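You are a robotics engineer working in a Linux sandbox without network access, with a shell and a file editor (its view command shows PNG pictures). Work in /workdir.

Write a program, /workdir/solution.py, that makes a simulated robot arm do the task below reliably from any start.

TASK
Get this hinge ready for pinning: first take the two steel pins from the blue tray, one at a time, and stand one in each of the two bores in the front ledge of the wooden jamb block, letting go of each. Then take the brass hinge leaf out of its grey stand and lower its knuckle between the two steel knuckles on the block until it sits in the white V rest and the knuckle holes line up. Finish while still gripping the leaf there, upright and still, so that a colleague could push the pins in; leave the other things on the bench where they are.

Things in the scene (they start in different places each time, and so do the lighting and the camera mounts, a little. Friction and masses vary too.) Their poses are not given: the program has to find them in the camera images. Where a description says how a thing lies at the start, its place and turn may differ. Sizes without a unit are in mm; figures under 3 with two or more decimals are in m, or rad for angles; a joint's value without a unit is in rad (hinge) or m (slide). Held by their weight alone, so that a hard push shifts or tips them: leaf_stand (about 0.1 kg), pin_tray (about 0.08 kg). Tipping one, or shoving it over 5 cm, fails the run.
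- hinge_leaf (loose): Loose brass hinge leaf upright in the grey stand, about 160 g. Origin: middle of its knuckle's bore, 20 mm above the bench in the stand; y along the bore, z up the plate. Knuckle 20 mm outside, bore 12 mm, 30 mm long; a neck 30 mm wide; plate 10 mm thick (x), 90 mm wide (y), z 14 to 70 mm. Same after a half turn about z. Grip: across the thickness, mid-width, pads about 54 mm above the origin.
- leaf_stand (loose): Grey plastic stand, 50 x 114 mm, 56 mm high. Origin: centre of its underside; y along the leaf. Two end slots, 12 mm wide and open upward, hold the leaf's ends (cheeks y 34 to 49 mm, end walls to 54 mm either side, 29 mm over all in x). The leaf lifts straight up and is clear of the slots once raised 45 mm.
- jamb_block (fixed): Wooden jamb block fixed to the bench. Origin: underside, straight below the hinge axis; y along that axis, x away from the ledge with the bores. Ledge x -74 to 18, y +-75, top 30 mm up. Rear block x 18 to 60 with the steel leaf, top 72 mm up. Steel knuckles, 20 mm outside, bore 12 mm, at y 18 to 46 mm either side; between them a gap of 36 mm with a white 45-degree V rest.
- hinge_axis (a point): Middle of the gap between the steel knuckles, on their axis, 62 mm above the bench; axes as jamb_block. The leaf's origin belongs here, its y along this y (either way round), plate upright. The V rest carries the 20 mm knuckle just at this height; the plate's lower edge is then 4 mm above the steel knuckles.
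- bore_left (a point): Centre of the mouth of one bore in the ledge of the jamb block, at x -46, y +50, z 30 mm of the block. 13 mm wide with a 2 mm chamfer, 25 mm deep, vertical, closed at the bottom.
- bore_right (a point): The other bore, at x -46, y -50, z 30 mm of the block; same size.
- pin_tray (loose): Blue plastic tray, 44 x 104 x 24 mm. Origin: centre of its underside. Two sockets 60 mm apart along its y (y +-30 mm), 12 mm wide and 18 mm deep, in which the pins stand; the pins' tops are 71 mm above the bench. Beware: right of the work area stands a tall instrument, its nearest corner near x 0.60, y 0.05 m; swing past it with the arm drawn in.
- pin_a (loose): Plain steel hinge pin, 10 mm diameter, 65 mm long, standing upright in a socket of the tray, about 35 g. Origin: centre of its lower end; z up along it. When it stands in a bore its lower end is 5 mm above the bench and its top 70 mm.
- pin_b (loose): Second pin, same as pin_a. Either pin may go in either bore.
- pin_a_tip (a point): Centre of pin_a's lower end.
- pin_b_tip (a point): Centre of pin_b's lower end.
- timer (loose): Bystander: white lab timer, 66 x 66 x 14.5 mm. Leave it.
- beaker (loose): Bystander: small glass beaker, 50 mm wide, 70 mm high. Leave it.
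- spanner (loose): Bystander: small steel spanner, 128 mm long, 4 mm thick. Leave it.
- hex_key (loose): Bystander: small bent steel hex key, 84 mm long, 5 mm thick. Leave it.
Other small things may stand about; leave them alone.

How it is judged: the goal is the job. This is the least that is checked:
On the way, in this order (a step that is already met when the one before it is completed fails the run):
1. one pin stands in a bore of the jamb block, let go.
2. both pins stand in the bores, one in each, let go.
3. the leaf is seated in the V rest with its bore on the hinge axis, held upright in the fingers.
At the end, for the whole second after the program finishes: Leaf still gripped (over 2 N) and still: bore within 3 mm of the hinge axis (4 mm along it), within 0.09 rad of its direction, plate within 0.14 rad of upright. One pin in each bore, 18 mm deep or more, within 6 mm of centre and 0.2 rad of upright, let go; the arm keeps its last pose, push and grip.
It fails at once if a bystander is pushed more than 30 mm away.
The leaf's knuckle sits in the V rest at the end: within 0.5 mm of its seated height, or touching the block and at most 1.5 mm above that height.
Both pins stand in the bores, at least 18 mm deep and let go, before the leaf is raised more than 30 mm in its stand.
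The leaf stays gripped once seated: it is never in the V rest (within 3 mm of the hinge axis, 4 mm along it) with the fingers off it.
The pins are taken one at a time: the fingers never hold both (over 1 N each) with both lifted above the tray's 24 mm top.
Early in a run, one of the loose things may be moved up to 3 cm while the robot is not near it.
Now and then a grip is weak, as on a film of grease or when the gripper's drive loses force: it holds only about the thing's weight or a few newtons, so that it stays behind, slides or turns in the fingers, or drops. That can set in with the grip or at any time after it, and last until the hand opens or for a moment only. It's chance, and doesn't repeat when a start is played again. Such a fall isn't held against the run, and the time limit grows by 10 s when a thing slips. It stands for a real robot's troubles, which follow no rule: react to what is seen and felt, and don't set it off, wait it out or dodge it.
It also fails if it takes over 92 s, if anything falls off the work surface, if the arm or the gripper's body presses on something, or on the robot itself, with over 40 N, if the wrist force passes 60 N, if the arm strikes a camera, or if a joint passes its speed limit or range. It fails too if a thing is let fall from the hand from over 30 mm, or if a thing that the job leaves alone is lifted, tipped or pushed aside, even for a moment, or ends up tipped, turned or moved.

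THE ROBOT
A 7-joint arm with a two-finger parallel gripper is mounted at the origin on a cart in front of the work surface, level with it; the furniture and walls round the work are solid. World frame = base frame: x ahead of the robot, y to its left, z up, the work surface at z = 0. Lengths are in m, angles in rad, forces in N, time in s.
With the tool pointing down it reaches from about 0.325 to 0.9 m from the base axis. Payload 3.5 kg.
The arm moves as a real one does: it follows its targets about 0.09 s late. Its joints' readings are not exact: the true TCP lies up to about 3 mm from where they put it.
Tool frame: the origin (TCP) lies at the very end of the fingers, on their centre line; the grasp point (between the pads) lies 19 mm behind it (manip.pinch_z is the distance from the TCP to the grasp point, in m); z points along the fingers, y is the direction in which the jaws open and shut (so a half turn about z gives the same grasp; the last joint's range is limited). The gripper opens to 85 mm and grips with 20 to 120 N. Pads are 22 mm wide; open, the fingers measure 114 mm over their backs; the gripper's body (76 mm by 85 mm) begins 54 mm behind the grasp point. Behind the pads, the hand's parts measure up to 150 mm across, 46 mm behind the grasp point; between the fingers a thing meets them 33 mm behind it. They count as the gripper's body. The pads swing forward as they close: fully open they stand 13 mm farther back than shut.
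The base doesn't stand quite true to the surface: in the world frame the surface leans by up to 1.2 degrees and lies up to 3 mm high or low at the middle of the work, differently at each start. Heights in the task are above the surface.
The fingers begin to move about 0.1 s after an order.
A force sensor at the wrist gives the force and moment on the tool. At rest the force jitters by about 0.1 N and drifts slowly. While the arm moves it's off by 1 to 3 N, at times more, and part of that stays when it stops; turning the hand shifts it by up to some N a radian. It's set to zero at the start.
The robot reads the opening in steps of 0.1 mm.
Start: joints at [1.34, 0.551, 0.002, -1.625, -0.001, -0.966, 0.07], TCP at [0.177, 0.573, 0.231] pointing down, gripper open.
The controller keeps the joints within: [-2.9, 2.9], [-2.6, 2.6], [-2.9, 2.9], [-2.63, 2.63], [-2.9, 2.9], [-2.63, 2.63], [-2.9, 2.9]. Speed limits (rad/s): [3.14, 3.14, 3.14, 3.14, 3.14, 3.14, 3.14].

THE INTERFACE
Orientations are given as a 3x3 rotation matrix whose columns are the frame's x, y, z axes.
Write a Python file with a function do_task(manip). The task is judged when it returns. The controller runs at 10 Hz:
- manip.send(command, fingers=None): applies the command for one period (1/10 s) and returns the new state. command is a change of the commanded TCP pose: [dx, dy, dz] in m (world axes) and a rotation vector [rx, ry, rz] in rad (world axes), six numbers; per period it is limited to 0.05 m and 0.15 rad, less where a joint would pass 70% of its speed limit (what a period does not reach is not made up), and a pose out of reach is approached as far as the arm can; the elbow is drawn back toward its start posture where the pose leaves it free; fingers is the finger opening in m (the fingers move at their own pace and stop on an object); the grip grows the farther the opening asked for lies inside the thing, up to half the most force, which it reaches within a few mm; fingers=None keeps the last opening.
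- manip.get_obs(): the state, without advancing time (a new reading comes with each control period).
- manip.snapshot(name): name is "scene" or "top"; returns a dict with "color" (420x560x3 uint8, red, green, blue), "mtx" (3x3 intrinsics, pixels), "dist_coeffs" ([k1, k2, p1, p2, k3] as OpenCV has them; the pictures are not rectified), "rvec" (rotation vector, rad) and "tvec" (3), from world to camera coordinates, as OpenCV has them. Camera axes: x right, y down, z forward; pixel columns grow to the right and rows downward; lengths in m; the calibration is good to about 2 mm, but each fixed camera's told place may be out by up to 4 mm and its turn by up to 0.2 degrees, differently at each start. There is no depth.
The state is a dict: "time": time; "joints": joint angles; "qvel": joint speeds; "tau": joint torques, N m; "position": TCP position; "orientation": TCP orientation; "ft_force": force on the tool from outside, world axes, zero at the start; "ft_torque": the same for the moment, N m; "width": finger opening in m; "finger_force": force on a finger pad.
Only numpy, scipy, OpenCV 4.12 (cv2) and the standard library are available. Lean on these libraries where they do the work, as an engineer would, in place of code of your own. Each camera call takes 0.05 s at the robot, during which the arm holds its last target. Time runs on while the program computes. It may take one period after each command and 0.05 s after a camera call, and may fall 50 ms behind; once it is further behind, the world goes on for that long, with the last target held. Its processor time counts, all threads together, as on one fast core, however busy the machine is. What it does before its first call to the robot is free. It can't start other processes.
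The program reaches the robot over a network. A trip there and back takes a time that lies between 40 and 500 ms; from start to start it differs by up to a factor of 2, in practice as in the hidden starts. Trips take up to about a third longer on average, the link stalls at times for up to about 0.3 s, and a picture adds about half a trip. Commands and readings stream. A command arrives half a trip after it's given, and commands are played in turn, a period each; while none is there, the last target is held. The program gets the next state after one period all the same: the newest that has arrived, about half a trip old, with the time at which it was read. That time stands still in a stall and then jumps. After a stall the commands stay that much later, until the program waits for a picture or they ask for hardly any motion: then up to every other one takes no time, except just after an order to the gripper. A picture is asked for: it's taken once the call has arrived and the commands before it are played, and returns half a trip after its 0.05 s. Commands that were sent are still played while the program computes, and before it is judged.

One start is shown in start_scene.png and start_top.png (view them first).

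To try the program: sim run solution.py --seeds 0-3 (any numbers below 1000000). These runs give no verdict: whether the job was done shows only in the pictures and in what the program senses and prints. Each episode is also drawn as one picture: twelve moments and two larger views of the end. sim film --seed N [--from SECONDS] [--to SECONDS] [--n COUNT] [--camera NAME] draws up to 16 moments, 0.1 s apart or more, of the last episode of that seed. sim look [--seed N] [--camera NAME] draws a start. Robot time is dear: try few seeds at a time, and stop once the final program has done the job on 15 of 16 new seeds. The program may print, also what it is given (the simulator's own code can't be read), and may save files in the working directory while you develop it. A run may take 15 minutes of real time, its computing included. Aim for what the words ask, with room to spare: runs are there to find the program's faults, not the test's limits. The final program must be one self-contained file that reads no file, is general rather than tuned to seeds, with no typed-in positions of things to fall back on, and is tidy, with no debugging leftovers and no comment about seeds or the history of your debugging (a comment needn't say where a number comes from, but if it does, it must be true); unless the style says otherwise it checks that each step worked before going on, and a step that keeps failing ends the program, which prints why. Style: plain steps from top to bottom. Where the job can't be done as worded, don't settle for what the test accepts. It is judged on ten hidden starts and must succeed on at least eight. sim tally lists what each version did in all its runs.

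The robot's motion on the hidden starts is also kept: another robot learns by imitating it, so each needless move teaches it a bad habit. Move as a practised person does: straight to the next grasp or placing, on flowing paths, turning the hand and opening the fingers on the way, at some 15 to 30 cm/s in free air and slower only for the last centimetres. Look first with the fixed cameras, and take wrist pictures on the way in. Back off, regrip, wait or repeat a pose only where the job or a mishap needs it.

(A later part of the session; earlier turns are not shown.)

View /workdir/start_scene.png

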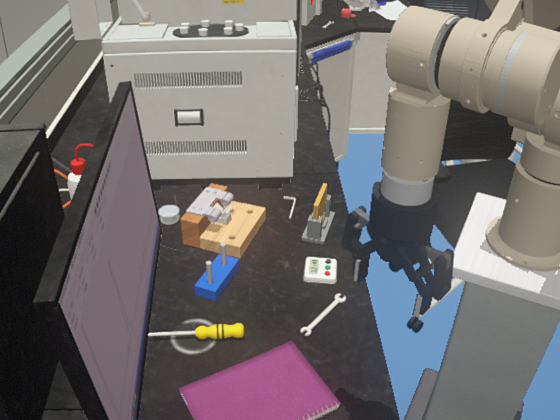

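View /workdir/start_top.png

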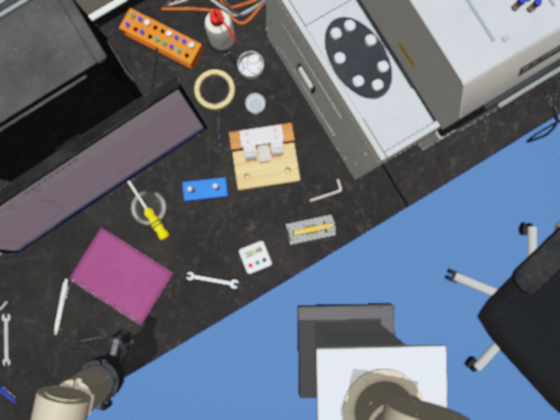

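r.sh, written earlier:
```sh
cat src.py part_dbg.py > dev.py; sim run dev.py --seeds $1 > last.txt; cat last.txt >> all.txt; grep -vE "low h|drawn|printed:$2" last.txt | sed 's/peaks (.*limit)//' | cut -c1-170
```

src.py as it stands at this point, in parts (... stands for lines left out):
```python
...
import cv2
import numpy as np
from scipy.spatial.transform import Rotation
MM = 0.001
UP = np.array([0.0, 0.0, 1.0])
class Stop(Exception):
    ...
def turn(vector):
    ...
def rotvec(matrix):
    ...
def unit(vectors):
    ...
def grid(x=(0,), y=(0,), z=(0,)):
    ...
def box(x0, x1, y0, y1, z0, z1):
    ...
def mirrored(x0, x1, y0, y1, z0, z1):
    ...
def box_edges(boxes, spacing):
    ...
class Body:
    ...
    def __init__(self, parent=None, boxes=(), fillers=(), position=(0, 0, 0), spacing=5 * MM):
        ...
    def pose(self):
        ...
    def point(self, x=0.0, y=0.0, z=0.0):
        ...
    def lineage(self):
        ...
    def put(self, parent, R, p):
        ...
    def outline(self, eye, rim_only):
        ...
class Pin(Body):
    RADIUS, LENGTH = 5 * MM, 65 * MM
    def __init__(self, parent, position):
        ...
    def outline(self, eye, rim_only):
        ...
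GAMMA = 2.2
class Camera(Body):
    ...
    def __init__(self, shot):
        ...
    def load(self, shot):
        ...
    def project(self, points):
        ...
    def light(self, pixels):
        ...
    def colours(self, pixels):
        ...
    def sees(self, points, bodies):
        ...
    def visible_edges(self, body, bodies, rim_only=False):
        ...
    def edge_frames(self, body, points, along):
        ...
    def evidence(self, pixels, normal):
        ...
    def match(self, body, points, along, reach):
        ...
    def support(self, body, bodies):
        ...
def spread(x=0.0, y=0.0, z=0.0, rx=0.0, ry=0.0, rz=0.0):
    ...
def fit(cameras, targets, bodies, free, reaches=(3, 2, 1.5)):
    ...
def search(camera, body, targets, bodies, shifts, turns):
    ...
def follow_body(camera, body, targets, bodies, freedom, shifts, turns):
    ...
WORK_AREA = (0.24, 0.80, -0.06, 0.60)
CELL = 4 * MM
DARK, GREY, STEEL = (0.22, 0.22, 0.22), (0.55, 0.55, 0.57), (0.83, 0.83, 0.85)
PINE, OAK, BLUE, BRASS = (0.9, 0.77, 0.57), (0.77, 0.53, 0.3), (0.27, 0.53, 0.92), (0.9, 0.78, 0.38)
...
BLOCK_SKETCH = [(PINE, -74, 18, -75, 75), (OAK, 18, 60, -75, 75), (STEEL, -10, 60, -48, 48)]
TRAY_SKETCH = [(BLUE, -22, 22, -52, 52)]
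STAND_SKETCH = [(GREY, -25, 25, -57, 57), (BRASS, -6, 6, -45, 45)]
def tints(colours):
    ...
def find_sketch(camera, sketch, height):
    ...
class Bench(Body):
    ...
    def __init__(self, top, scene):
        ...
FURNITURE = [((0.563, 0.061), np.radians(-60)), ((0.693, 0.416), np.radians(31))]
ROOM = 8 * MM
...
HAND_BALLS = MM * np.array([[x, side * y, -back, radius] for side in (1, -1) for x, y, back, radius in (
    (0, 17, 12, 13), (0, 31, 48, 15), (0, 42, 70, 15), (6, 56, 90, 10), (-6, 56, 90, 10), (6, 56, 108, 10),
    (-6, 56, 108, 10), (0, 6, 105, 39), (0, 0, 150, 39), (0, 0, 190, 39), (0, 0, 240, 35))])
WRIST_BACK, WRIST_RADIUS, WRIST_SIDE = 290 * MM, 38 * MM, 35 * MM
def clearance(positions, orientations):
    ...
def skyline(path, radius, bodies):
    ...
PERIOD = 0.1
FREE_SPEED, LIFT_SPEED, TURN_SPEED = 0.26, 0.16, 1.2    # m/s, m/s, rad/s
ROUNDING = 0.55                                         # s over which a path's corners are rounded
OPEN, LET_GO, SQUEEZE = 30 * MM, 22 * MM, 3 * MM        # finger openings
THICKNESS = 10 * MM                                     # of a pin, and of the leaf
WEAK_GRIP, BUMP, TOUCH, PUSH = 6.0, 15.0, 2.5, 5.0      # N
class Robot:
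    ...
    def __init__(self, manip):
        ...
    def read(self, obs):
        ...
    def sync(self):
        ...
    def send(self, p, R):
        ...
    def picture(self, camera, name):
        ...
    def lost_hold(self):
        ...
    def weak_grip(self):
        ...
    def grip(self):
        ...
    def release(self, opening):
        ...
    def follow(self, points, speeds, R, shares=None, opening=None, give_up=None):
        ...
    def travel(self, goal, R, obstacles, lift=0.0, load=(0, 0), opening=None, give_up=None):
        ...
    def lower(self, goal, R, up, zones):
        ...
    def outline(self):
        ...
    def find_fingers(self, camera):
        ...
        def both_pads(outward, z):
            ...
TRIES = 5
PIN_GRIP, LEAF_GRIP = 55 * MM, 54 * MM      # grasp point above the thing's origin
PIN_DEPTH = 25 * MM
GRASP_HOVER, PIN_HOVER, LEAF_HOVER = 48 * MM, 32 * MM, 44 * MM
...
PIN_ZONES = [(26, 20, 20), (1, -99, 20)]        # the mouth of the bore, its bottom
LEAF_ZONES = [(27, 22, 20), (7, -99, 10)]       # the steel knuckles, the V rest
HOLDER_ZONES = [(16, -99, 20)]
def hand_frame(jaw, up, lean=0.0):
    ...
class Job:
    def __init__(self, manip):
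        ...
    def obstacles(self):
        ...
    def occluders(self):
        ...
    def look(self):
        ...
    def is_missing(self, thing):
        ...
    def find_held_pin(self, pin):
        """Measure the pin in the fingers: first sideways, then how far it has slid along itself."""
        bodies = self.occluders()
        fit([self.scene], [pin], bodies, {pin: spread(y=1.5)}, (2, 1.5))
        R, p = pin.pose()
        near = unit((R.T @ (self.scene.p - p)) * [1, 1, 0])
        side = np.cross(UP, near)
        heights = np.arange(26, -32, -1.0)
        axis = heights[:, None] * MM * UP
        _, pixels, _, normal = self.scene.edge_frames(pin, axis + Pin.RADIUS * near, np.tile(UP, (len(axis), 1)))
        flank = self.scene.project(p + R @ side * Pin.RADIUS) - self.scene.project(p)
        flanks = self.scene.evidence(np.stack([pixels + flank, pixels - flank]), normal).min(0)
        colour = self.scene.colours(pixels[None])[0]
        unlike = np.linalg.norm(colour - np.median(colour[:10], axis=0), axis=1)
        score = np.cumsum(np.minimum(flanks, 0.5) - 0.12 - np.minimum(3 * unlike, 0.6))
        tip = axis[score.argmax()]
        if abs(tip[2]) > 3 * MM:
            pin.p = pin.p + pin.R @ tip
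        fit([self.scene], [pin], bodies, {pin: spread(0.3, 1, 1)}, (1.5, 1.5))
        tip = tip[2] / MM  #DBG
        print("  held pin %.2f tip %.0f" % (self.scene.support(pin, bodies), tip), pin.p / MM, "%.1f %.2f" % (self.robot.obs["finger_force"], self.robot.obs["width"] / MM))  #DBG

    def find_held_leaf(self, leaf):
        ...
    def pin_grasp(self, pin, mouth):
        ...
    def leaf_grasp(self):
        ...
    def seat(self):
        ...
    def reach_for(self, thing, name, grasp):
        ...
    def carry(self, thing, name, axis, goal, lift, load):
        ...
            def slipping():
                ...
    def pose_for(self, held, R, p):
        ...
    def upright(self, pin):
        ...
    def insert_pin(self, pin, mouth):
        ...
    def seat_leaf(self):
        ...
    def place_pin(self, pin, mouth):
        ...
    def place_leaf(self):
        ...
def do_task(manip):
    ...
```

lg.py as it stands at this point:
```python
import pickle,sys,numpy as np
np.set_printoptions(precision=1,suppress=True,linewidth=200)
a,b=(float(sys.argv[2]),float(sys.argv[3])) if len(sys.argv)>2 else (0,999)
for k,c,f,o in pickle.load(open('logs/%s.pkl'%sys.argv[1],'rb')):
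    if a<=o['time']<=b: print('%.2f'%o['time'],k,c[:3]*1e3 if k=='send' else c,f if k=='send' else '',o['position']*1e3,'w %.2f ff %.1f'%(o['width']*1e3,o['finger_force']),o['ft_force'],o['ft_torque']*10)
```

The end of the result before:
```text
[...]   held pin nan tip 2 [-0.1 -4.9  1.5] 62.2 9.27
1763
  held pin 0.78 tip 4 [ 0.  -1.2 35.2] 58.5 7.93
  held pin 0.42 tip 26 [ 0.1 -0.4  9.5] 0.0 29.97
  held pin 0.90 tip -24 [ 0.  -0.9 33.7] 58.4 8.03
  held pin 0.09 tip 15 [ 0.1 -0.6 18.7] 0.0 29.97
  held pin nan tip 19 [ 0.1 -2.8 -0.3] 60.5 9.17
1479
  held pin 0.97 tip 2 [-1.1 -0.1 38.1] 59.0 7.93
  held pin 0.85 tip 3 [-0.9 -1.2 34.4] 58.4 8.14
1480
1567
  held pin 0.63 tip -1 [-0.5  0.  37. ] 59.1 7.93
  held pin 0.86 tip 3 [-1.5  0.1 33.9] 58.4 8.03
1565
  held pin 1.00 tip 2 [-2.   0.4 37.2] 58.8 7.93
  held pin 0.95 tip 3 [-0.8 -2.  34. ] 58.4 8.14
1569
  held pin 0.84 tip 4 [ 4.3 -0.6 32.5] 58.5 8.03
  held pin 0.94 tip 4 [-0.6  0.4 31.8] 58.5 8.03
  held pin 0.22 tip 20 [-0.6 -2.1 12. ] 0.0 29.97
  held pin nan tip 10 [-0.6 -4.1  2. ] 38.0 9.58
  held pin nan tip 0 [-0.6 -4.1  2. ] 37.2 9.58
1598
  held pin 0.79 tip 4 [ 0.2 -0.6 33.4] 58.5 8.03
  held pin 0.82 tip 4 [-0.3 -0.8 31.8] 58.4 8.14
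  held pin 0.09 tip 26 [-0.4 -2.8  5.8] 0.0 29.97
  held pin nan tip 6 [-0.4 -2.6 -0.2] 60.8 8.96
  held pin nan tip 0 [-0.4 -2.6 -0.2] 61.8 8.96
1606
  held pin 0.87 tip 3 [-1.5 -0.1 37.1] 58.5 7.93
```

```bash
cd /workdir; python3 - <<'E'
s=open('src.py').read()
s=s.replace('''        tip = axis[score.argmax()]
        if abs(tip[2]) > 3 * MM:
            pin.p = pin.p + pin.R @ tip
''','''        slide = 3 - heights[score.argmax()]     # the blurred end begins about 3 mm before the true one
        if slide > 3:
            pin.p = pin.p - pin.R @ UP * slide * MM
''').replace("        tip = tip[2] / MM  #DBG\n","").replace('tip %.0f" % (self.scene.support(pin, bodies), tip)','slide %.0f" % (self.scene.support(pin, bodies), slide)')
open('src.py','w').write(s)
E
cat > tp.py <<'E'
import pickle,sys
exec(open('src.py').read());np.set_printoptions(precision=1,suppress=True)
for n in sys.argv[1:]:
    sh=[l for l in pickle.load(open('logs/%s.pkl'%n,'rb')) if l[0]=='shot']
    class M:
        pinch_z=.0187;i=-1
        def get_obs(s): return sh[s.i][3]
        def snapshot(s,name): s.i+=1;return sh[s.i][2]
    j=Job(M());r=j.robot
    for pin in j.bench.pins:
        r.picture(j.scene,'');r.find_fingers(j.scene);r.picture(j.scene,'')
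        pin.parent=r.hand;pin.R=np.diag([1.,-1,-1]);pin.p=np.array([0,0,.0363]);j.find_held_pin(pin)
E
python3 tp.py 1758 1761 1760 1763 1479 1480 1567 1565 1569 1598 1606 | grep held; sh r.sh 8,9,10,11,14,15,16,17 "|track (0.[89]|1)|there (0.[89]|1)|take t|pin t|leaf t"
```

```text
  held pin 0.84 slide 2 [ 0.  -0.3 36.9] 58.4 7.93
  held pin 0.98 slide 0 [-0.  -0.1 36. ] 18.0 9.27
  held pin 0.78 slide 4 [-0.   0.2 40. ] 58.4 7.93
  held pin 0.95 slide 1 [-0.  -1.  35.6] 58.4 8.03
  held pin 0.74 slide 1 [-0.  -0.6 35.9] 58.5 8.03
  held pin 0.89 slide 0 [-0.  -0.4 35.7] 58.4 8.03
  held pin 0.82 slide 1 [ 0.  -1.2 36.8] 58.5 7.93
  held pin 0.78 slide -2 [-0.  -1.  35.8] 58.4 8.03
  held pin 1.00 slide 2 [ 0.  -0.1 36.7] 59.0 7.93
  held pin 0.85 slide -2 [-0.  -1.1 35.7] 58.4 8.14
  held pin 0.79 slide -2 [-0.   0.6 35.7] 4.7 9.79
  held pin 0.95 slide -2 [-0.  -0.3 35.6] 58.4 8.03
  held pin 0.56 slide 4 [ 0.   0.1 40.4] 59.1 7.93
  held pin 0.87 slide -3 [-0.  -0.3 36. ] 58.4 8.03
  held pin 1.00 slide 0 [-0.   0.3 35.9] 58.8 7.93
  held pin 0.67 slide -2 [-0.  -1.9 35.7] 58.4 8.14
  held pin 0.96 slide 1 [ 0.  -0.2 36.9] 58.5 8.03
  held pin 0.90 slide -2 [-0.   0.4 35.5] 58.5 8.03
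  held pin 0.90 slide 0 [-0.  -0.6 36. ] 58.5 8.03
  held pin 0.82 slide -3 [-0.1 -0.7 35.1] 58.4 8.14
  held pin 0.87 slide 0 [-0.  -0.2 35.9] 58.5 7.93
  held pin 0.91 slide 24 [-0.  -3.1 60.3] 53.3 6.08
seed 8: ran (22.54 s, 0.33 s of it while the program computed)
  : {'wrist_N': 14.14, 'joint_speed': 0.33}
      fingers 0.17 [0.5 2.  0. ] [0. 0. 0.]
      grip 8.3 45.2 [0.6 0.4 7.2]
      held pin 0.76 slide 0 [ 1.2  0.1 36. ] 58.5 7.93
      short -0.5
      fingers 0.15 [0. 1. 0.] [-0.1 -1.2  1.7]
      grip 7.9 58.5 [ 1.4 -0.   1.3]
      held pin 0.90 slide 0 [ 0.   0.  35.9] 58.5 7.93
      short 0.4
      leaf grasp [0. 0.] 112
      fingers 0.08 [ 0. -1.  0.] [ 0.1 -1.7  2.5]
      there nan [0. 0. 0.]
      grip 9.2 62.6 [-4.7  0.1  1.4]
      held leaf 0.92 [-0.4 -0.1 -0.4] [-0.   0.1  0. ] 62.4 9.17
      short -0.3 [-0.5  0.8  5.3]
      held leaf 0.91 [-0.1  1.  -0.4] [-0.   0.1 -0. ] 62.7 9.17
    end t=21.1
      seated [-0.6 -0.   0.6] [ 0.1 -0.1  0. ] [ 3.7 -0.3  0.4]
    Both pins stand in their bores, and the leaf is held in the V rest.
    log logs/1915
    GRIPEVENTS []
seed 9: ran (23.61 s, 0.32 s of it while the program computed)
  : {'wrist_N': 21.92, 'joint_speed': 0.27}
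      fingers 0.21 [-0.5  1.   0. ] [0. 0. 0.]
      grip 8.0 58.7 [-0.4  1.   4.3]
      held pin 0.96 slide -2 [-0.1  0.3 35.4] 58.4 8.03
      short -0.0
      fingers 0.15 [-0.5  0.   0. ] [ 0.7 -0.3  0.9]
      grip 8.0 58.4 [ 0.   0.3 -0.6]
      held pin 1.00 slide -1 [-0.  -1.9 35.5] 58.4 8.03
      short -0.3
      leaf grasp [0. 0.] 29
      fingers 0.17 [0. 1. 0.] [ 1.1 -0.2  0.9]
      grip 9.2 63.0 [-0.   0.2 -0.8]
      held leaf 0.96 [-0.2 -0.  -0.2] [-0.  -0.2 -0. ] 62.9 9.17
      short 0.2 [-0.2  1.1  2.1]
      held leaf 0.83 [0.1 0.2 0.3] [-0.  -0.4 -0. ] 63.2 9.17
    end t=22.2
      seated [-0.7  0.   0.5] [-0.4 -0.2 -0. ] [ 1.9  0.6 -0. ]
    Both pins stand in their bores, and the leaf is held in the V rest.
    log logs/1916
    GRIPEVENTS ['10.4s 13>58.4N']
seed 10: ran (20.92 s, 0.3 s of it while the program computed)
  : {'wrist_N': 13.17, 'joint_speed': 0.29}
      fingers 0.06 [0. 1. 0.] [0. 0. 0.]
      grip 7.9 58.6 [ 0.  -0.7  3.7]
      held pin 0.70 slide 1 [ 1.2 -1.1 36.7] 58.5 7.93
      short -0.5
      track nan [0. 0.]
      fingers 0.12 [-1.  1.  0.] [ 0.3 -0.5  0.8]
      grip 8.0 58.5 [-0.3 -0.5  1.5]
      held pin 0.90 slide 1 [ 0.1 -1.5 35.7] 58.4 8.03
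      short 0.3
      leaf grasp [0. 0.] 46
      fingers 0.12 [ 2. -2.  0.] [ 1.5 -0.5  1.6]
      grip 9.2 61.0 [0.2 0.4 3.9]
      held leaf 0.91 [-0.8  0.7 -0.7] [-0.1 -0.2 -0.1] 60.0 9.17
      short -0.0 [-0.7 -0.2  3.6]
      held leaf 0.93 [1.  0.3 0.7] [0.  0.6 0.1] 60.8 9.17
    end t=19.5
      seated [-0.3  0.8 -0.7] [ 0.6 -0.1 -0. ] [-0.2 -0.   2.8]
    Both pins stand in their bores, and the leaf is held in the V rest.
    log logs/1918
    GRIPEVENTS ['9.9s 14>58.5N']
seed 11: ran (22.62 s, 0.33 s of it while the program computed)
  : {'wrist_N': 16.48, 'joint_speed': 0.35}
      fingers 0.19 [6.5 2.  0. ] [0. 0. 0.]
      grip 7.9 60.7 [0.1 0.2 3.9]
      held pin 0.74 slide -1 [ 0.  -1.  36.9] 58.5 7.93
      short 0.2
      fingers 0.18 [-1.5  1.   0. ] [-5.5 -3.6  1.7]
      grip 7.9 58.4 [ 0.5  0.1 -0.4]
      held pin 0.97 slide 0 [ 0.1 -0.2 36.3] 58.5 7.93
      short 0.6
      leaf grasp [0. 0.] 124
      fingers 0.10 [ 1. -1.  0.] [-3.9 -3.5  2.5]
      there nan [0. 0. 0.]
      grip 9.2 61.4 [ 0.2  0.2 -0.4]
      held leaf 0.93 [-1.1  0.3 -0.7] [-0.1 -0.5 -0.1] 61.3 9.17
      short 0.5 [-0.4  0.1  3.1]
      held leaf 0.94 [0.3 0.  0.3] [-0.  -0.3  0. ] 61.6 9.17
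    end t=21.2
      seated [-0.7 -0.1  0.4] [-0.2 -0.1 -0. ] [2.3 0.1 0.5]
    Both pins stand in their bores, and the leaf is held in the V rest.
    log logs/1919
    GRIPEVENTS []
seed 14: ran (21.42 s, 0.32 s of it while the program computed)
  : {'wrist_N': 13.66, 'joint_speed': 0.27}
      fingers 0.16 [ 0. -1.  0.] [0. 0. 0.]
      grip 7.8 58.7 [-0.8  0.3  5.6]
      held pin 0.78 slide 0 [ 0.2 -1.  36. ] 58.5 7.83
      short -0.3
      fingers 0.16 [-0.5  0.   0. ] [-0.2  0.5 -0.8]
      grip 7.9 58.4 [ 0.2  0.2 -0.1]
      held pin 0.97 slide 0 [ 0.  -0.2 35.3] 58.5 7.93
      short 0.3
      leaf grasp [0. 0.] 72
      fingers 0.12 [1. 1. 0.] [ 0.2  0.7 -0.8]
      there nan [0. 0. 0.]
      there nan [0. 0. 0.]
      grip 9.2 60.7 [-0.2  0.3 -0.7]
      held leaf 0.80 [-0.2 -0.7 -0. ] [-0.   0.2 -0. ] 60.5 9.17
      short 0.1 [-0.7  0.2  4.8]
      held leaf 0.90 [-0.2 -0.5 -0.2] [ 0. -0. -0.] 61.2 9.17
    end t=20.0
      seated [-0.8 -0.2  0.3] [-0. -0.  0.] [ 0.1 -0.2  2.6]
    Both pins stand in their bores, and the leaf is held in the V rest.
    log logs/1947
    GRIPEVENTS ['9.5s 12>58.4N']
seed 15: ran (24.48 s, 0.3 s of it while the program computed)
  : {'wrist_N': 20.32, 'joint_speed': 0.3}
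      fingers 0.21 [2. 2. 0.] [0. 0. 0.]
      grip 7.9 58.6 [-1.3  0.3  6.8]
    Weak grip on the pin; gripping again.
      grip 8.0 58.4 [-0.2  0.   0.3]
      held pin 0.82 slide 1 [ 0.4 -0.9 36.3] 58.5 8.03
      short 0.6
      fingers 0.19 [0.5 0.  0. ] [-1.5 -1.8  1.6]
      grip 8.0 58.5 [-0.9 -0.2  3.5]
      held pin 0.81 slide 5 [-0.2 -1.  41.1] 58.5 7.72
      short 0.3
      leaf grasp [0. 0.] 54
      fingers 0.11 [0.5 0.  0. ] [-1.9 -2.   1.6]
      grip 9.2 61.7 [-0.5  0.4  0.4]
      held leaf 0.79 [-1.  -0.5 -0.3] [-0.1 -0.9 -0.1] 61.3 9.17
      short 0.6 [ 1.3 -1.2  4.2]
      held leaf 0.95 [ 0.1 -0.1  0.6] [-0.1  0.2 -0. ] 61.9 9.17
    end t=23.1
      seated [-0.7  0.1 -0. ] [ 0.2 -0.1  0.1] [ 1.8 -0.7  2.4]
    Both pins stand in their bores, and the leaf is held in the V rest.
    log logs/1955
    GRIPEVENTS ['3.9s 13>58.6N', '4.1s 59>5.8N', '11.7s 58>4.7N', '11.8s 5>58.5N']
seed 16: ran (24.69 s, 0.31 s of it while the program computed)
  : {'wrist_N': 32.84, 'joint_speed': 0.29}
      track nan [0. 0.]
      fingers 0.21 [2. 0. 0.] [0. 0. 0.]
      grip 8.0 58.7 [0.5 0.  5.1]
      held pin 0.96 slide -1 [-0.   0.  35.9] 58.5 8.03
      short -0.5
      track nan [0. 0.]
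      fingers 0.18 [-0.5  0.   0. ] [-1.8 -0.9  0. ]
      grip 8.0 58.5 [0.5 0.3 1.4]
    Weak grip on the pin; gripping again.
      grip 8.0 58.5 [0.8 0.6 3. ]
      held pin 0.95 slide 1 [-0.3 -2.2 35.8] 19.7 9.17
      short 0.1
      leaf grasp [0. 0.] 21
      fingers 0.13 [ 1.5 -1.   0. ] [-1.3 -0.7  0. ]
      grip 9.2 61.5 [0.  0.2 0. ]
      held leaf 0.77 [-0.4  2.1 -1.2] [-0.  -0.7 -0.1] 61.2 9.17
      short 0.4 [-0.2  0.   3.7]
      held leaf 0.91 [-0.2  0.5 -0.2] [-0.  -0.2 -0. ] 62.0 9.17
    end t=23.3
      seated [-0.4 -0.2  0.6] [-0.1 -0.1  0. ] [0.7 0.2 3.2]
    Both pins stand in their bores, and the leaf is held in the V rest.
    log logs/1963
    GRIPEVENTS ['3.9s 14>58.7N', '10.5s 14>58.5N', '10.7s 59>18.5N', '10.8s 19>2.2N', '11.0s 2>58.5N', '13.9s 58>21.7N']
seed 17: ran (24.37 s, 0.29 s of it while the program computed)
  : {'wrist_N': 9.78, 'joint_speed': 0.35}
      fingers 0.16 [1.5 0.  0. ] [0. 0. 0.]
      grip 7.8 58.7 [-1.1 -0.3  3.5]
      held pin 0.97 slide 0 [-0.1  0.5 37.3] 58.4 7.83
      short -0.2
      fingers 0.18 [-1.  0.  0.] [-1.4 -0.6  0. ]
      grip 7.9 58.7 [-0.8 -0.3  4.2]
    Weak grip on the pin; gripping again.
      grip 7.9 58.4 [-0.1 -0.   0.1]
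      held pin 0.82 slide 0 [ 0.  -0.6 35.6] 58.4 7.93
      short 0.4
      leaf grasp [0. 0.] 67
      fingers 0.10 [0.5 0.  0. ] [-0.4 -0.2  0. ]
      there nan [0. 0. 0.]
      grip 9.5 32.7 [-2.8 -0.6  0.4]
      held leaf 0.79 [ 0.9 -1.1  2.4] [-0.1 -1.3 -0.1] 65.1 8.96
      short 2.9 [-3.1  0.5  2.1]
      held leaf 0.82 [0.3 0.5 0.4] [-0.  -0.5 -0.1] 66.1 8.96
    end t=23.0
      seated [-2.   0.3  2.3] [-0.5 -0.1  0.1] [-3.   0.3  3.3]
    Both pins stand in their bores, and the leaf is held in the V rest.
    log logs/1966
    GRIPEVENTS ['4.3s 12>58.7N', '11.1s 59>7.1N', '19.7s 62>16.2N']
8 run
```

```bash
cd /workdir; awk '/^seed 17: /,/^seed 18/' last.txt | grep -E "low h|short" | tail -32; python3 lg.py 1966 18.5 21;  python3 lg.py 1963 10.4 12.5; awk '/^seed 9: /,/^seed 10/' last.txt | grep -E "low h|short" | tail -45
```

View /workdir/logs/1966.png

```text
        low h 26.4 cmd 22.7 [ 0.  -0.2  0.1] [0. 0. 0.] 58.4 7.93
        low h 24.3 cmd 20.7 [-0.4  0.2 -0. ] [0. 0. 0.] 58.4 7.93
        low h 22.3 cmd 18.7 [-0.4 -0.2 -0.2] [0. 0. 0.] 58.4 7.93
        low h 20.3 cmd 16.3 [-0.1  0.   0.1] [0. 0. 0.] 58.4 7.93
        low h 17.9 cmd 14.3 [-0.4  0.3  0.2] [0. 0. 0.] 58.4 7.93
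        low h 15.5 cmd 7.0 [-0.2 -0.1 -0.2] [0. 0. 0.] 58.4 7.93
        low h 13.5 cmd 2.6 [-0.2  0.4  1.3] [0. 0. 0.] 58.4 7.93
        low h 5.4 cmd 0.0 [-0.1  0.9 -0.6] [0. 0. 0.] 58.4 7.93
        low h 0.4 cmd 0.0 [-0.4  0.  -0.8] [0. 0. 0.] 58.4 7.93
      short 0.4
        low h 46.2 cmd 46.7 [0. 0. 0.] [0. 0. 0.] 65.1 8.96
        low h 46.2 cmd 43.7 [ 0.3  0.3 -0.2] [0. 0. 0.] 65.1 8.96
        low h 45.8 cmd 37.7 [1.2 0.1 0.6] [0. 0. 0.] 65.1 8.96
        low h 41.0 cmd 31.4 [ 0.9 -0.5  0.2] [0. 0. 0.] 65.1 8.96
        low h 34.0 cmd 27.6 [ 0.2  0.2 -0.4] [0. 0. 0.] 65.2 8.96
        low h 28.3 cmd 25.4 [ 0.3 -0.2 -0.1] [0. 0. 0.] 65.2 8.96
        low h 25.9 cmd 23.4 [ 0.5  0.3 -0.2] [0. 0. 0.] 65.2 8.96
        low h 24.3 cmd 21.4 [ 0.5  0.3 -0. ] [0. 0. 0.] 65.2 8.96
        low h 22.2 cmd 18.3 [0.4 0.3 0.1] [0. 0. 0.] 65.2 8.96
        low h 19.8 cmd 16.2 [-0.1  0.3 -0.2] [0. 0. 0.] 65.2 8.96
        low h 16.5 cmd 11.5 [-0.2  0.1 -0.7] [0. 0. 0.] 65.2 8.96
        low h 13.7 cmd 8.7 [ 0.8 -0.1  0.1] [0. 0. 0.] 65.2 8.96
        low h 9.1 cmd 7.0 [-2.4  0.4  3.9] [0. 0. 0.] 65.9 8.96
        low h 7.6 cmd 8.1 [-6.  -0.  12.3] [-0.2  0.   0. ] 67.2 8.96
        low h 7.6 cmd 8.4 [-5.6  0.   8.7] [-0.9  0.  -0. ] 66.6 8.96
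        low h 7.6 cmd 8.5 [-3.7 -0.1  4. ] [-1.5  0.1 -0. ] 66.0 8.96
        low h 7.7 cmd 8.5 [-2.8  0.1  2.5] [-1.9  0.1 -0. ] 65.7 8.96
        low h 7.9 cmd 8.4 [-2.3 -0.1  1.8] [-2.2  0.1 -0. ] 65.6 8.96
        low h 8.1 cmd 7.9 [-1.6  0.3  1.2] [-2.3  0.1 -0. ] 65.5 8.96
        low h 8.1 cmd 7.4 [-1.8  0.1  2.7] [-2.4  0.1 -0. ] 65.7 8.96
        low h 7.9 cmd 7.3 [-2.4  0.5  3.7] [-2.5  0.1 -0. ] 65.9 8.96
      short 2.9 [-3.1  0.5  2.1]
18.52 send [ 0.   0.1 -9.7] 0.03 [501.9 407.8  78. ] w 29.97 ff 0.0 [-0.3  0.5  0.3] [-0.2  0.   0.1]
18.62 send [ 0.   0.1 -5.2] 0.03 [501.3 407.5  66.3] w 29.97 ff 0.0 [-0.1 -0.2  0.2] [-0.2  0.1  0.1]
18.73 send [ 0.   0.  -1.7] 0.03 [501.2 407.4  59.3] w 29.97 ff 0.0 [-1.  0. -0.] [-0.4  0.   0.1]
18.82 send [ 0.   0.  -0.2] 0.03 [501.8 407.8  57.4] w 29.97 ff 0.0 [-0.2  0.3  0. ] [-0.2  0.1 -0. ]
18.92 send [0. 0. 0.] 0.003 [502.2 408.2  57.3] w 29.97 ff 0.0 [-0.3  0.4  0.1] [-0.2  0.1  0. ]
19.02 send [0. 0. 0.] 0.003 [502.1 408.2  57.4] w 24.10 ff 0.0 [-0.5  0.5 -0.1] [-0.2  0.2  0. ]
19.12 send [0. 0. 0.] 0.003 [501.9 408.2  57.5] w 9.48 ff 32.7 [-2.8 -0.6  0.4] [-2.3 -4.8  0.1]
19.22 send [-0.  -0.   0.7] 0.003 [502.1 408.3  57.6] w 9.17 ff 62.1 [-0.7  0.1  0.1] [0.2 0.7 0.1]
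19.32 send [0.  0.  4.1] 0.003 [501.9 408.2  57.6] w 9.17 ff 61.7 [-0.6  0.2 -2. ] [-0.3  0.3 -0. ]
19.42 send [0.  0.  9.4] 0.003 [501.7 408.   59.4] w 9.17 ff 61.7 [-0.7  0.  -2.3] [-0.1  0.2  0.1]
19.52 send [ 0.  0. 14.] 0.003 [501.  407.3  66.1] w 9.17 ff 61.7 [-0.1 -0.3 -2.7] [-0.4  0.3 -0.1]
19.62 send [ 0.   0.  15.9] 0.003 [501.3 407.4  79.9] w 9.17 ff 61.6 [ 0.7  0.1 -2. ] [-0.1  0.1 -0. ]
19.73 send [ 0.2 -0.1 15.8] 0.003 [502.3 408.2  96.6] w 9.79 ff 16.2 [ 0.2  0.6 -1.8] [ 0.   0.2 -0. ]
19.82 send [ 3.  -2.1 13.7] 0.003 [502.5 408.4 113.1] w 8.96 ff 65.1 [-0.6  0.5 -1.7] [-0.1  0.3  0. ]
19.92 send [ 9.3 -6.6  9. ] 0.003 [503.9 407.9 126.6] w 8.96 ff 65.1 [-0.9  0.2 -2. ] [ 0.4  0.5 -0. ]
20.02 send [ 16.3 -11.5   3.7] 0.003 [510.1 404.2 137.9] w 8.96 ff 65.1 [-2.4  1.1 -1.9] [0.9 0.7 0.1]
20.12 send [ 20.4 -14.4   0.6] 0.003 [525.  393.3 143.8] w 8.96 ff 65.1 [ 0.3  0.9 -2.5] [0.6 0.5 0.1]
20.23 send [ 21.2 -15.    0. ] 0.003 [544.4 378.8 145.5] w 8.96 ff 65.1 [ 1.   0.7 -0.9] [ 0.2  0.1 -0. ]
20.32 send [ 21.1 -14.9  -0. ] 0.003 [565.5 362.9 144.9] w 8.96 ff 65.1 [ 0.4  0.5 -2.7] [-0.1  0.3 -0. ]
20.42 send [ 19.5 -13.8  -0.3] 0.003 [585.  348.6 144.4] w 8.96 ff 65.1 [ 0.6 -1.7 -1.5] [-0.2 -0.   0. ]
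20.52 send [ 14.3 -10.1  -0.3] 0.003 [607.1 332.5 144. ] w 8.96 ff 65.1 [-0.1  0.3 -1.8] [-0.2 -0.3  0. ]
20.62 send [ 6.7 -4.7 -0.4] 0.003 [622.6 320.7 143.3] w 8.96 ff 65.1 [-0.1 -1.2 -1.2] [-1.1 -0.7 -0. ]
20.72 send [ 1.5 -1.1 -0.3] 0.003 [632.8 313.  142.5] w 8.96 ff 65.1 [ 0.3 -1.3 -1.8] [-1.4 -0.8 -0. ]
20.85 shot scene  [635.2 313.3 142.4] w 8.96 ff 65.1 [-0.7  0.  -1.6] [-0.2 -0.2  0. ]
20.96 send [ 0.2 -0.2 -3. ] 0.003 [634.9 314.4 142.5] w 8.96 ff 65.1 [-0.5  0.4 -1.8] [-0.1 -0.1  0. ]
10.41 send [0. 0. 0.] 0.003 [452.  247.7  42.2] w 9.27 ff 13.6 [ 0.9  0.5 -0.7] [-0.1  0.6  0.2]
10.50 send [0. 0. 0.] 0.003 [452.3 248.   42.3] w 8.03 ff 58.5 [0.5 0.3 1.4] [ 0.1 -0.4  0.1]
10.61 send [-0.  -0.   0.7] 0.003 [452.3 248.   42.2] w 8.03 ff 58.7 [0.3 0.3 1.2] [-0.1  0.4  0.2]
10.70 send [0.  0.  4.1] 0.003 [452.2 248.1  42.3] w 9.27 ff 18.5 [ 0.7  0.4 -0.5] [ 0.3 -0.3  0.1]
10.80 send [0.  0.  9.4] 0.003 [451.3 247.8  43.6] w 9.89 ff 2.2 [ 0.3  0.7 -0.7] [ 0.5 -0.6  0.2]
10.91 send [-0.  0. -2.] 0.003 [451.2 247.6  51.4] w 9.89 ff 1.7 [-0.2  0.4  0.3] [0.  0.2 0.2]
11.00 send [-0.  0. -2.] 0.003 [453.8 249.   57.2] w 7.21 ff 58.5 [1.4 0.8 1. ] [ 0.5 -0.8  0.1]
11.11 send [-0.   0.  -1.1] 0.003 [452.9 248.3  54.5] w 7.21 ff 60.4 [-1.6 -0.6 16.3] [-1.1  5.2  0.1]
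11.21 send [-0.2 -0.1  2.4] 0.003 [453.7 248.   54.2] w 7.21 ff 62.5 [-2.3  0.5 35. ] [0.1 8.9 0.2]
11.31 send [-0.2 -0.   1. ] 0.003 [453.5 248.1  54.4] w 7.21 ff 61.1 [-1.   0.3 21.6] [0.5 5.5 0.2]
11.40 send [-0.1 -0.   0.7] 0.003 [452.8 248.4  54.7] w 7.21 ff 59.6 [0.3 0.8 8.2] [0.1 1.5 0.2]
11.51 send [-0.   0.   0.2] 0.003 [452.4 248.4  54.8] w 7.21 ff 58.9 [1.2 0.7 1.8] [ 0.5 -1.2  0.2]
11.61 send [ 0.  -0.  -0.5] 0.003 [451.9 248.3  54.9] w 7.21 ff 58.7 [0.8 0.7 0.5] [ 0.8 -1.1  0.2]
11.71 send [ 0.  -0.  -0.5] 0.003 [451.7 248.2  54.9] w 7.21 ff 58.7 [ 1.   0.4 -0.1] [ 0.6 -0.8  0.2]
11.80 send [ 0.  -0.  -0.5] 0.003 [451.7 248.1  54.8] w 7.21 ff 58.8 [1.  0.6 1.9] [ 0.7 -0.7  0.2]
11.91 send [ 0.  -0.  -0.1] 0.003 [451.8 248.   54.7] w 7.21 ff 59.5 [0.5 0.8 9. ] [1.1 0.9 0.1]
12.00 send [0. 0. 0.] 0.022 [451.9 247.9  54.6] w 7.21 ff 59.8 [ 0.2  1.  11.2] [1.4 1.3 0.1]
12.11 send [0. 0. 0.] 0.022 [451.5 247.8  54.2] w 13.18 ff 0.0 [1.1 0.6 0.1] [ 0.4 -0.5  0.2]
12.21 send [ 0.   0.  -0.2] 0.022 [451.1 247.9  53.6] w 21.94 ff 0.0 [0.8 0.8 0.4] [ 0.5 -0.4  0.1]
12.30 send [ 0.   0.  -1.3] 0.022 [451.  247.7  53.3] w 22.04 ff 0.0 [ 0.5  0.5 -0.2] [ 0.3 -0.2  0.2]
12.40 send [ 0.1  0.  -2.9] 0.022 [451.5 247.9  52.8] w 22.04 ff 0.0 [0.3 0.1 0.6] [ 0.3 -0.3  0.2]
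12.50 send [ 0.1  0.  -3.6] 0.022 [451.8 248.1  50.8] w 22.04 ff 0.0 [0.5 0.  0.4] [ 0.2 -0.3  0.2]
        low h 30.0 cmd 24.7 [-0.4  1.  -0.3] [0. 0. 0.] 58.4 8.03
        low h 26.3 cmd 22.7 [ 0.5  0.3 -0.3] [0. 0. 0.] 58.4 8.03
        low h 24.1 cmd 20.7 [ 0.2  0.  -0. ] [0. 0. 0.] 58.4 8.03
        low h 22.7 cmd 18.7 [-0.6 -0.4  4.1] [0. 0. 0.] 58.7 8.03
        low h 22.0 cmd 21.7 [-4.1  0.2 21.1] [0. 0. 0.] 60.7 8.03
        low h 20.3 cmd 22.4 [-0.7  0.  -0.5] [-0.5  0.   0. ] 58.9 7.93
        low h 21.0 cmd 21.9 [-1.7  0.2  0.3] [-0.5  0.   0. ] 58.9 7.93
        low h 22.0 cmd 21.4 [-1.6 -0.5 -0.3] [-0.6  0.   0. ] 58.9 7.93
        low h 21.8 cmd 20.9 [-0.8 -0.2 -0.3] [-0.6 -0.   0. ] 58.9 7.93
        low h 21.7 cmd 20.4 [-1.3 -0.4 -0.1] [-0.6 -0.   0. ] 58.9 7.93
        low h 21.2 cmd 19.9 [-1.8  0.1 -0.2] [-0.7 -0.   0. ] 58.9 7.93
        low h 20.5 cmd 19.4 [-1.5 -0.  -0.2] [-0.8 -0.   0. ] 58.9 7.93
        low h 20.2 cmd 18.9 [-1.6 -0.1  0.4] [-0.9 -0.   0. ] 58.9 7.93
        low h 19.3 cmd 18.4 [-1.3 -0.2  0.1] [-1. -0.  0.] 58.9 7.93
        low h 18.8 cmd 14.9 [-1.5 -0.2 -0. ] [-1. -0.  0.] 58.9 7.93
        low h 17.9 cmd 8.4 [-1.7 -0.2  0.8] [-1.1 -0.   0. ] 59.0 7.93
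        low h 13.8 cmd 3.4 [-2.8 -0.   1.2] [-1.2 -0.   0. ] 59.0 7.93
        low h 6.5 cmd 0.4 [-1.3  0.  -0.3] [-1.4 -0.   0. ] 59.0 7.93
        low h 2.0 cmd 0.0 [-0.8  0.2 -0.5] [-1.5 -0.   0. ] 59.0 7.93
        low h -0.3 cmd 0.0 [ 0.1 -0.2 -0.8] [-1.5 -0.   0. ] 58.9 7.93
      short -0.3
        low h 49.7 cmd 49.2 [0. 0. 0.] [0. 0. 0.] 62.9 9.17
        low h 49.8 cmd 46.2 [-0.  0.  0.] [0. 0. 0.] 62.9 9.17
        low h 48.8 cmd 40.2 [-0.2  0.1  0.6] [0. 0. 0.] 62.9 9.17
        low h 43.7 cmd 32.9 [ 0.3  0.2 -0.1] [0. 0. 0.] 62.9 9.17
        low h 35.6 cmd 28.6 [1.1 0.4 0.1] [0. 0. 0.] 62.9 9.17
        low h 29.3 cmd 25.9 [ 0.   0.  -0.9] [0. 0. 0.] 62.9 9.17
        low h 26.1 cmd 23.9 [-0.1  0.2 -0.1] [0. 0. 0.] 62.9 9.17
        low h 24.8 cmd 21.9 [ 0.4 -0.4 -0.1] [0. 0. 0.] 62.9 9.17
        low h 23.1 cmd 18.8 [-0.2 -0.   0.2] [0. 0. 0.] 62.9 9.17
        low h 20.7 cmd 17.1 [0.7 0.3 0.6] [0. 0. 0.] 62.9 9.17
        low h 17.6 cmd 12.1 [-0.1 -0.4 -0.5] [0. 0. 0.] 62.9 9.17
        low h 15.6 cmd 9.0 [0.2 0.4 0.8] [0. 0. 0.] 62.9 9.17
        low h 15.6 cmd 7.2 [0.2 0.4 0.8] [0. 0. 0.] 62.9 9.17
        low h 8.1 cmd 6.1 [-0.2 -0.2 -0.6] [0. 0. 0.] 62.9 9.17
        low h 8.1 cmd 5.1 [-0.   0.1 -0.3] [0. 0. 0.] 62.9 9.17
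        low h 6.7 cmd 4.1 [-0.4  0.  -0.3] [0. 0. 0.] 62.9 9.17
        low h 5.5 cmd 3.1 [-0.2 -0.4  0.2] [0. 0. 0.] 62.9 9.17
        low h 5.1 cmd 2.1 [-2.6  0.1  7.9] [0. 0. 0.] 64.1 9.17
        low h 5.1 cmd 4.1 [-4.5  0.1 16.8] [-0.2  0.   0. ] 65.4 9.17
        low h 5.0 cmd 4.6 [-6.3  0.2 23.3] [-0.7 -0.   0. ] 66.3 9.17
        low h 5.1 cmd 5.3 [-5.2 -0.1 16.8] [-1.4  0.   0. ] 65.7 9.17
        low h 5.1 cmd 5.8 [-2.   0.7  8.5] [-2.1 -0.   0. ] 64.3 9.17
        low h 5.2 cmd 5.9 [-0.1  0.9  3.6] [-2.2  0.   0. ] 63.5 9.17
      short 0.2 [-0.2  1.1  2.1]
```

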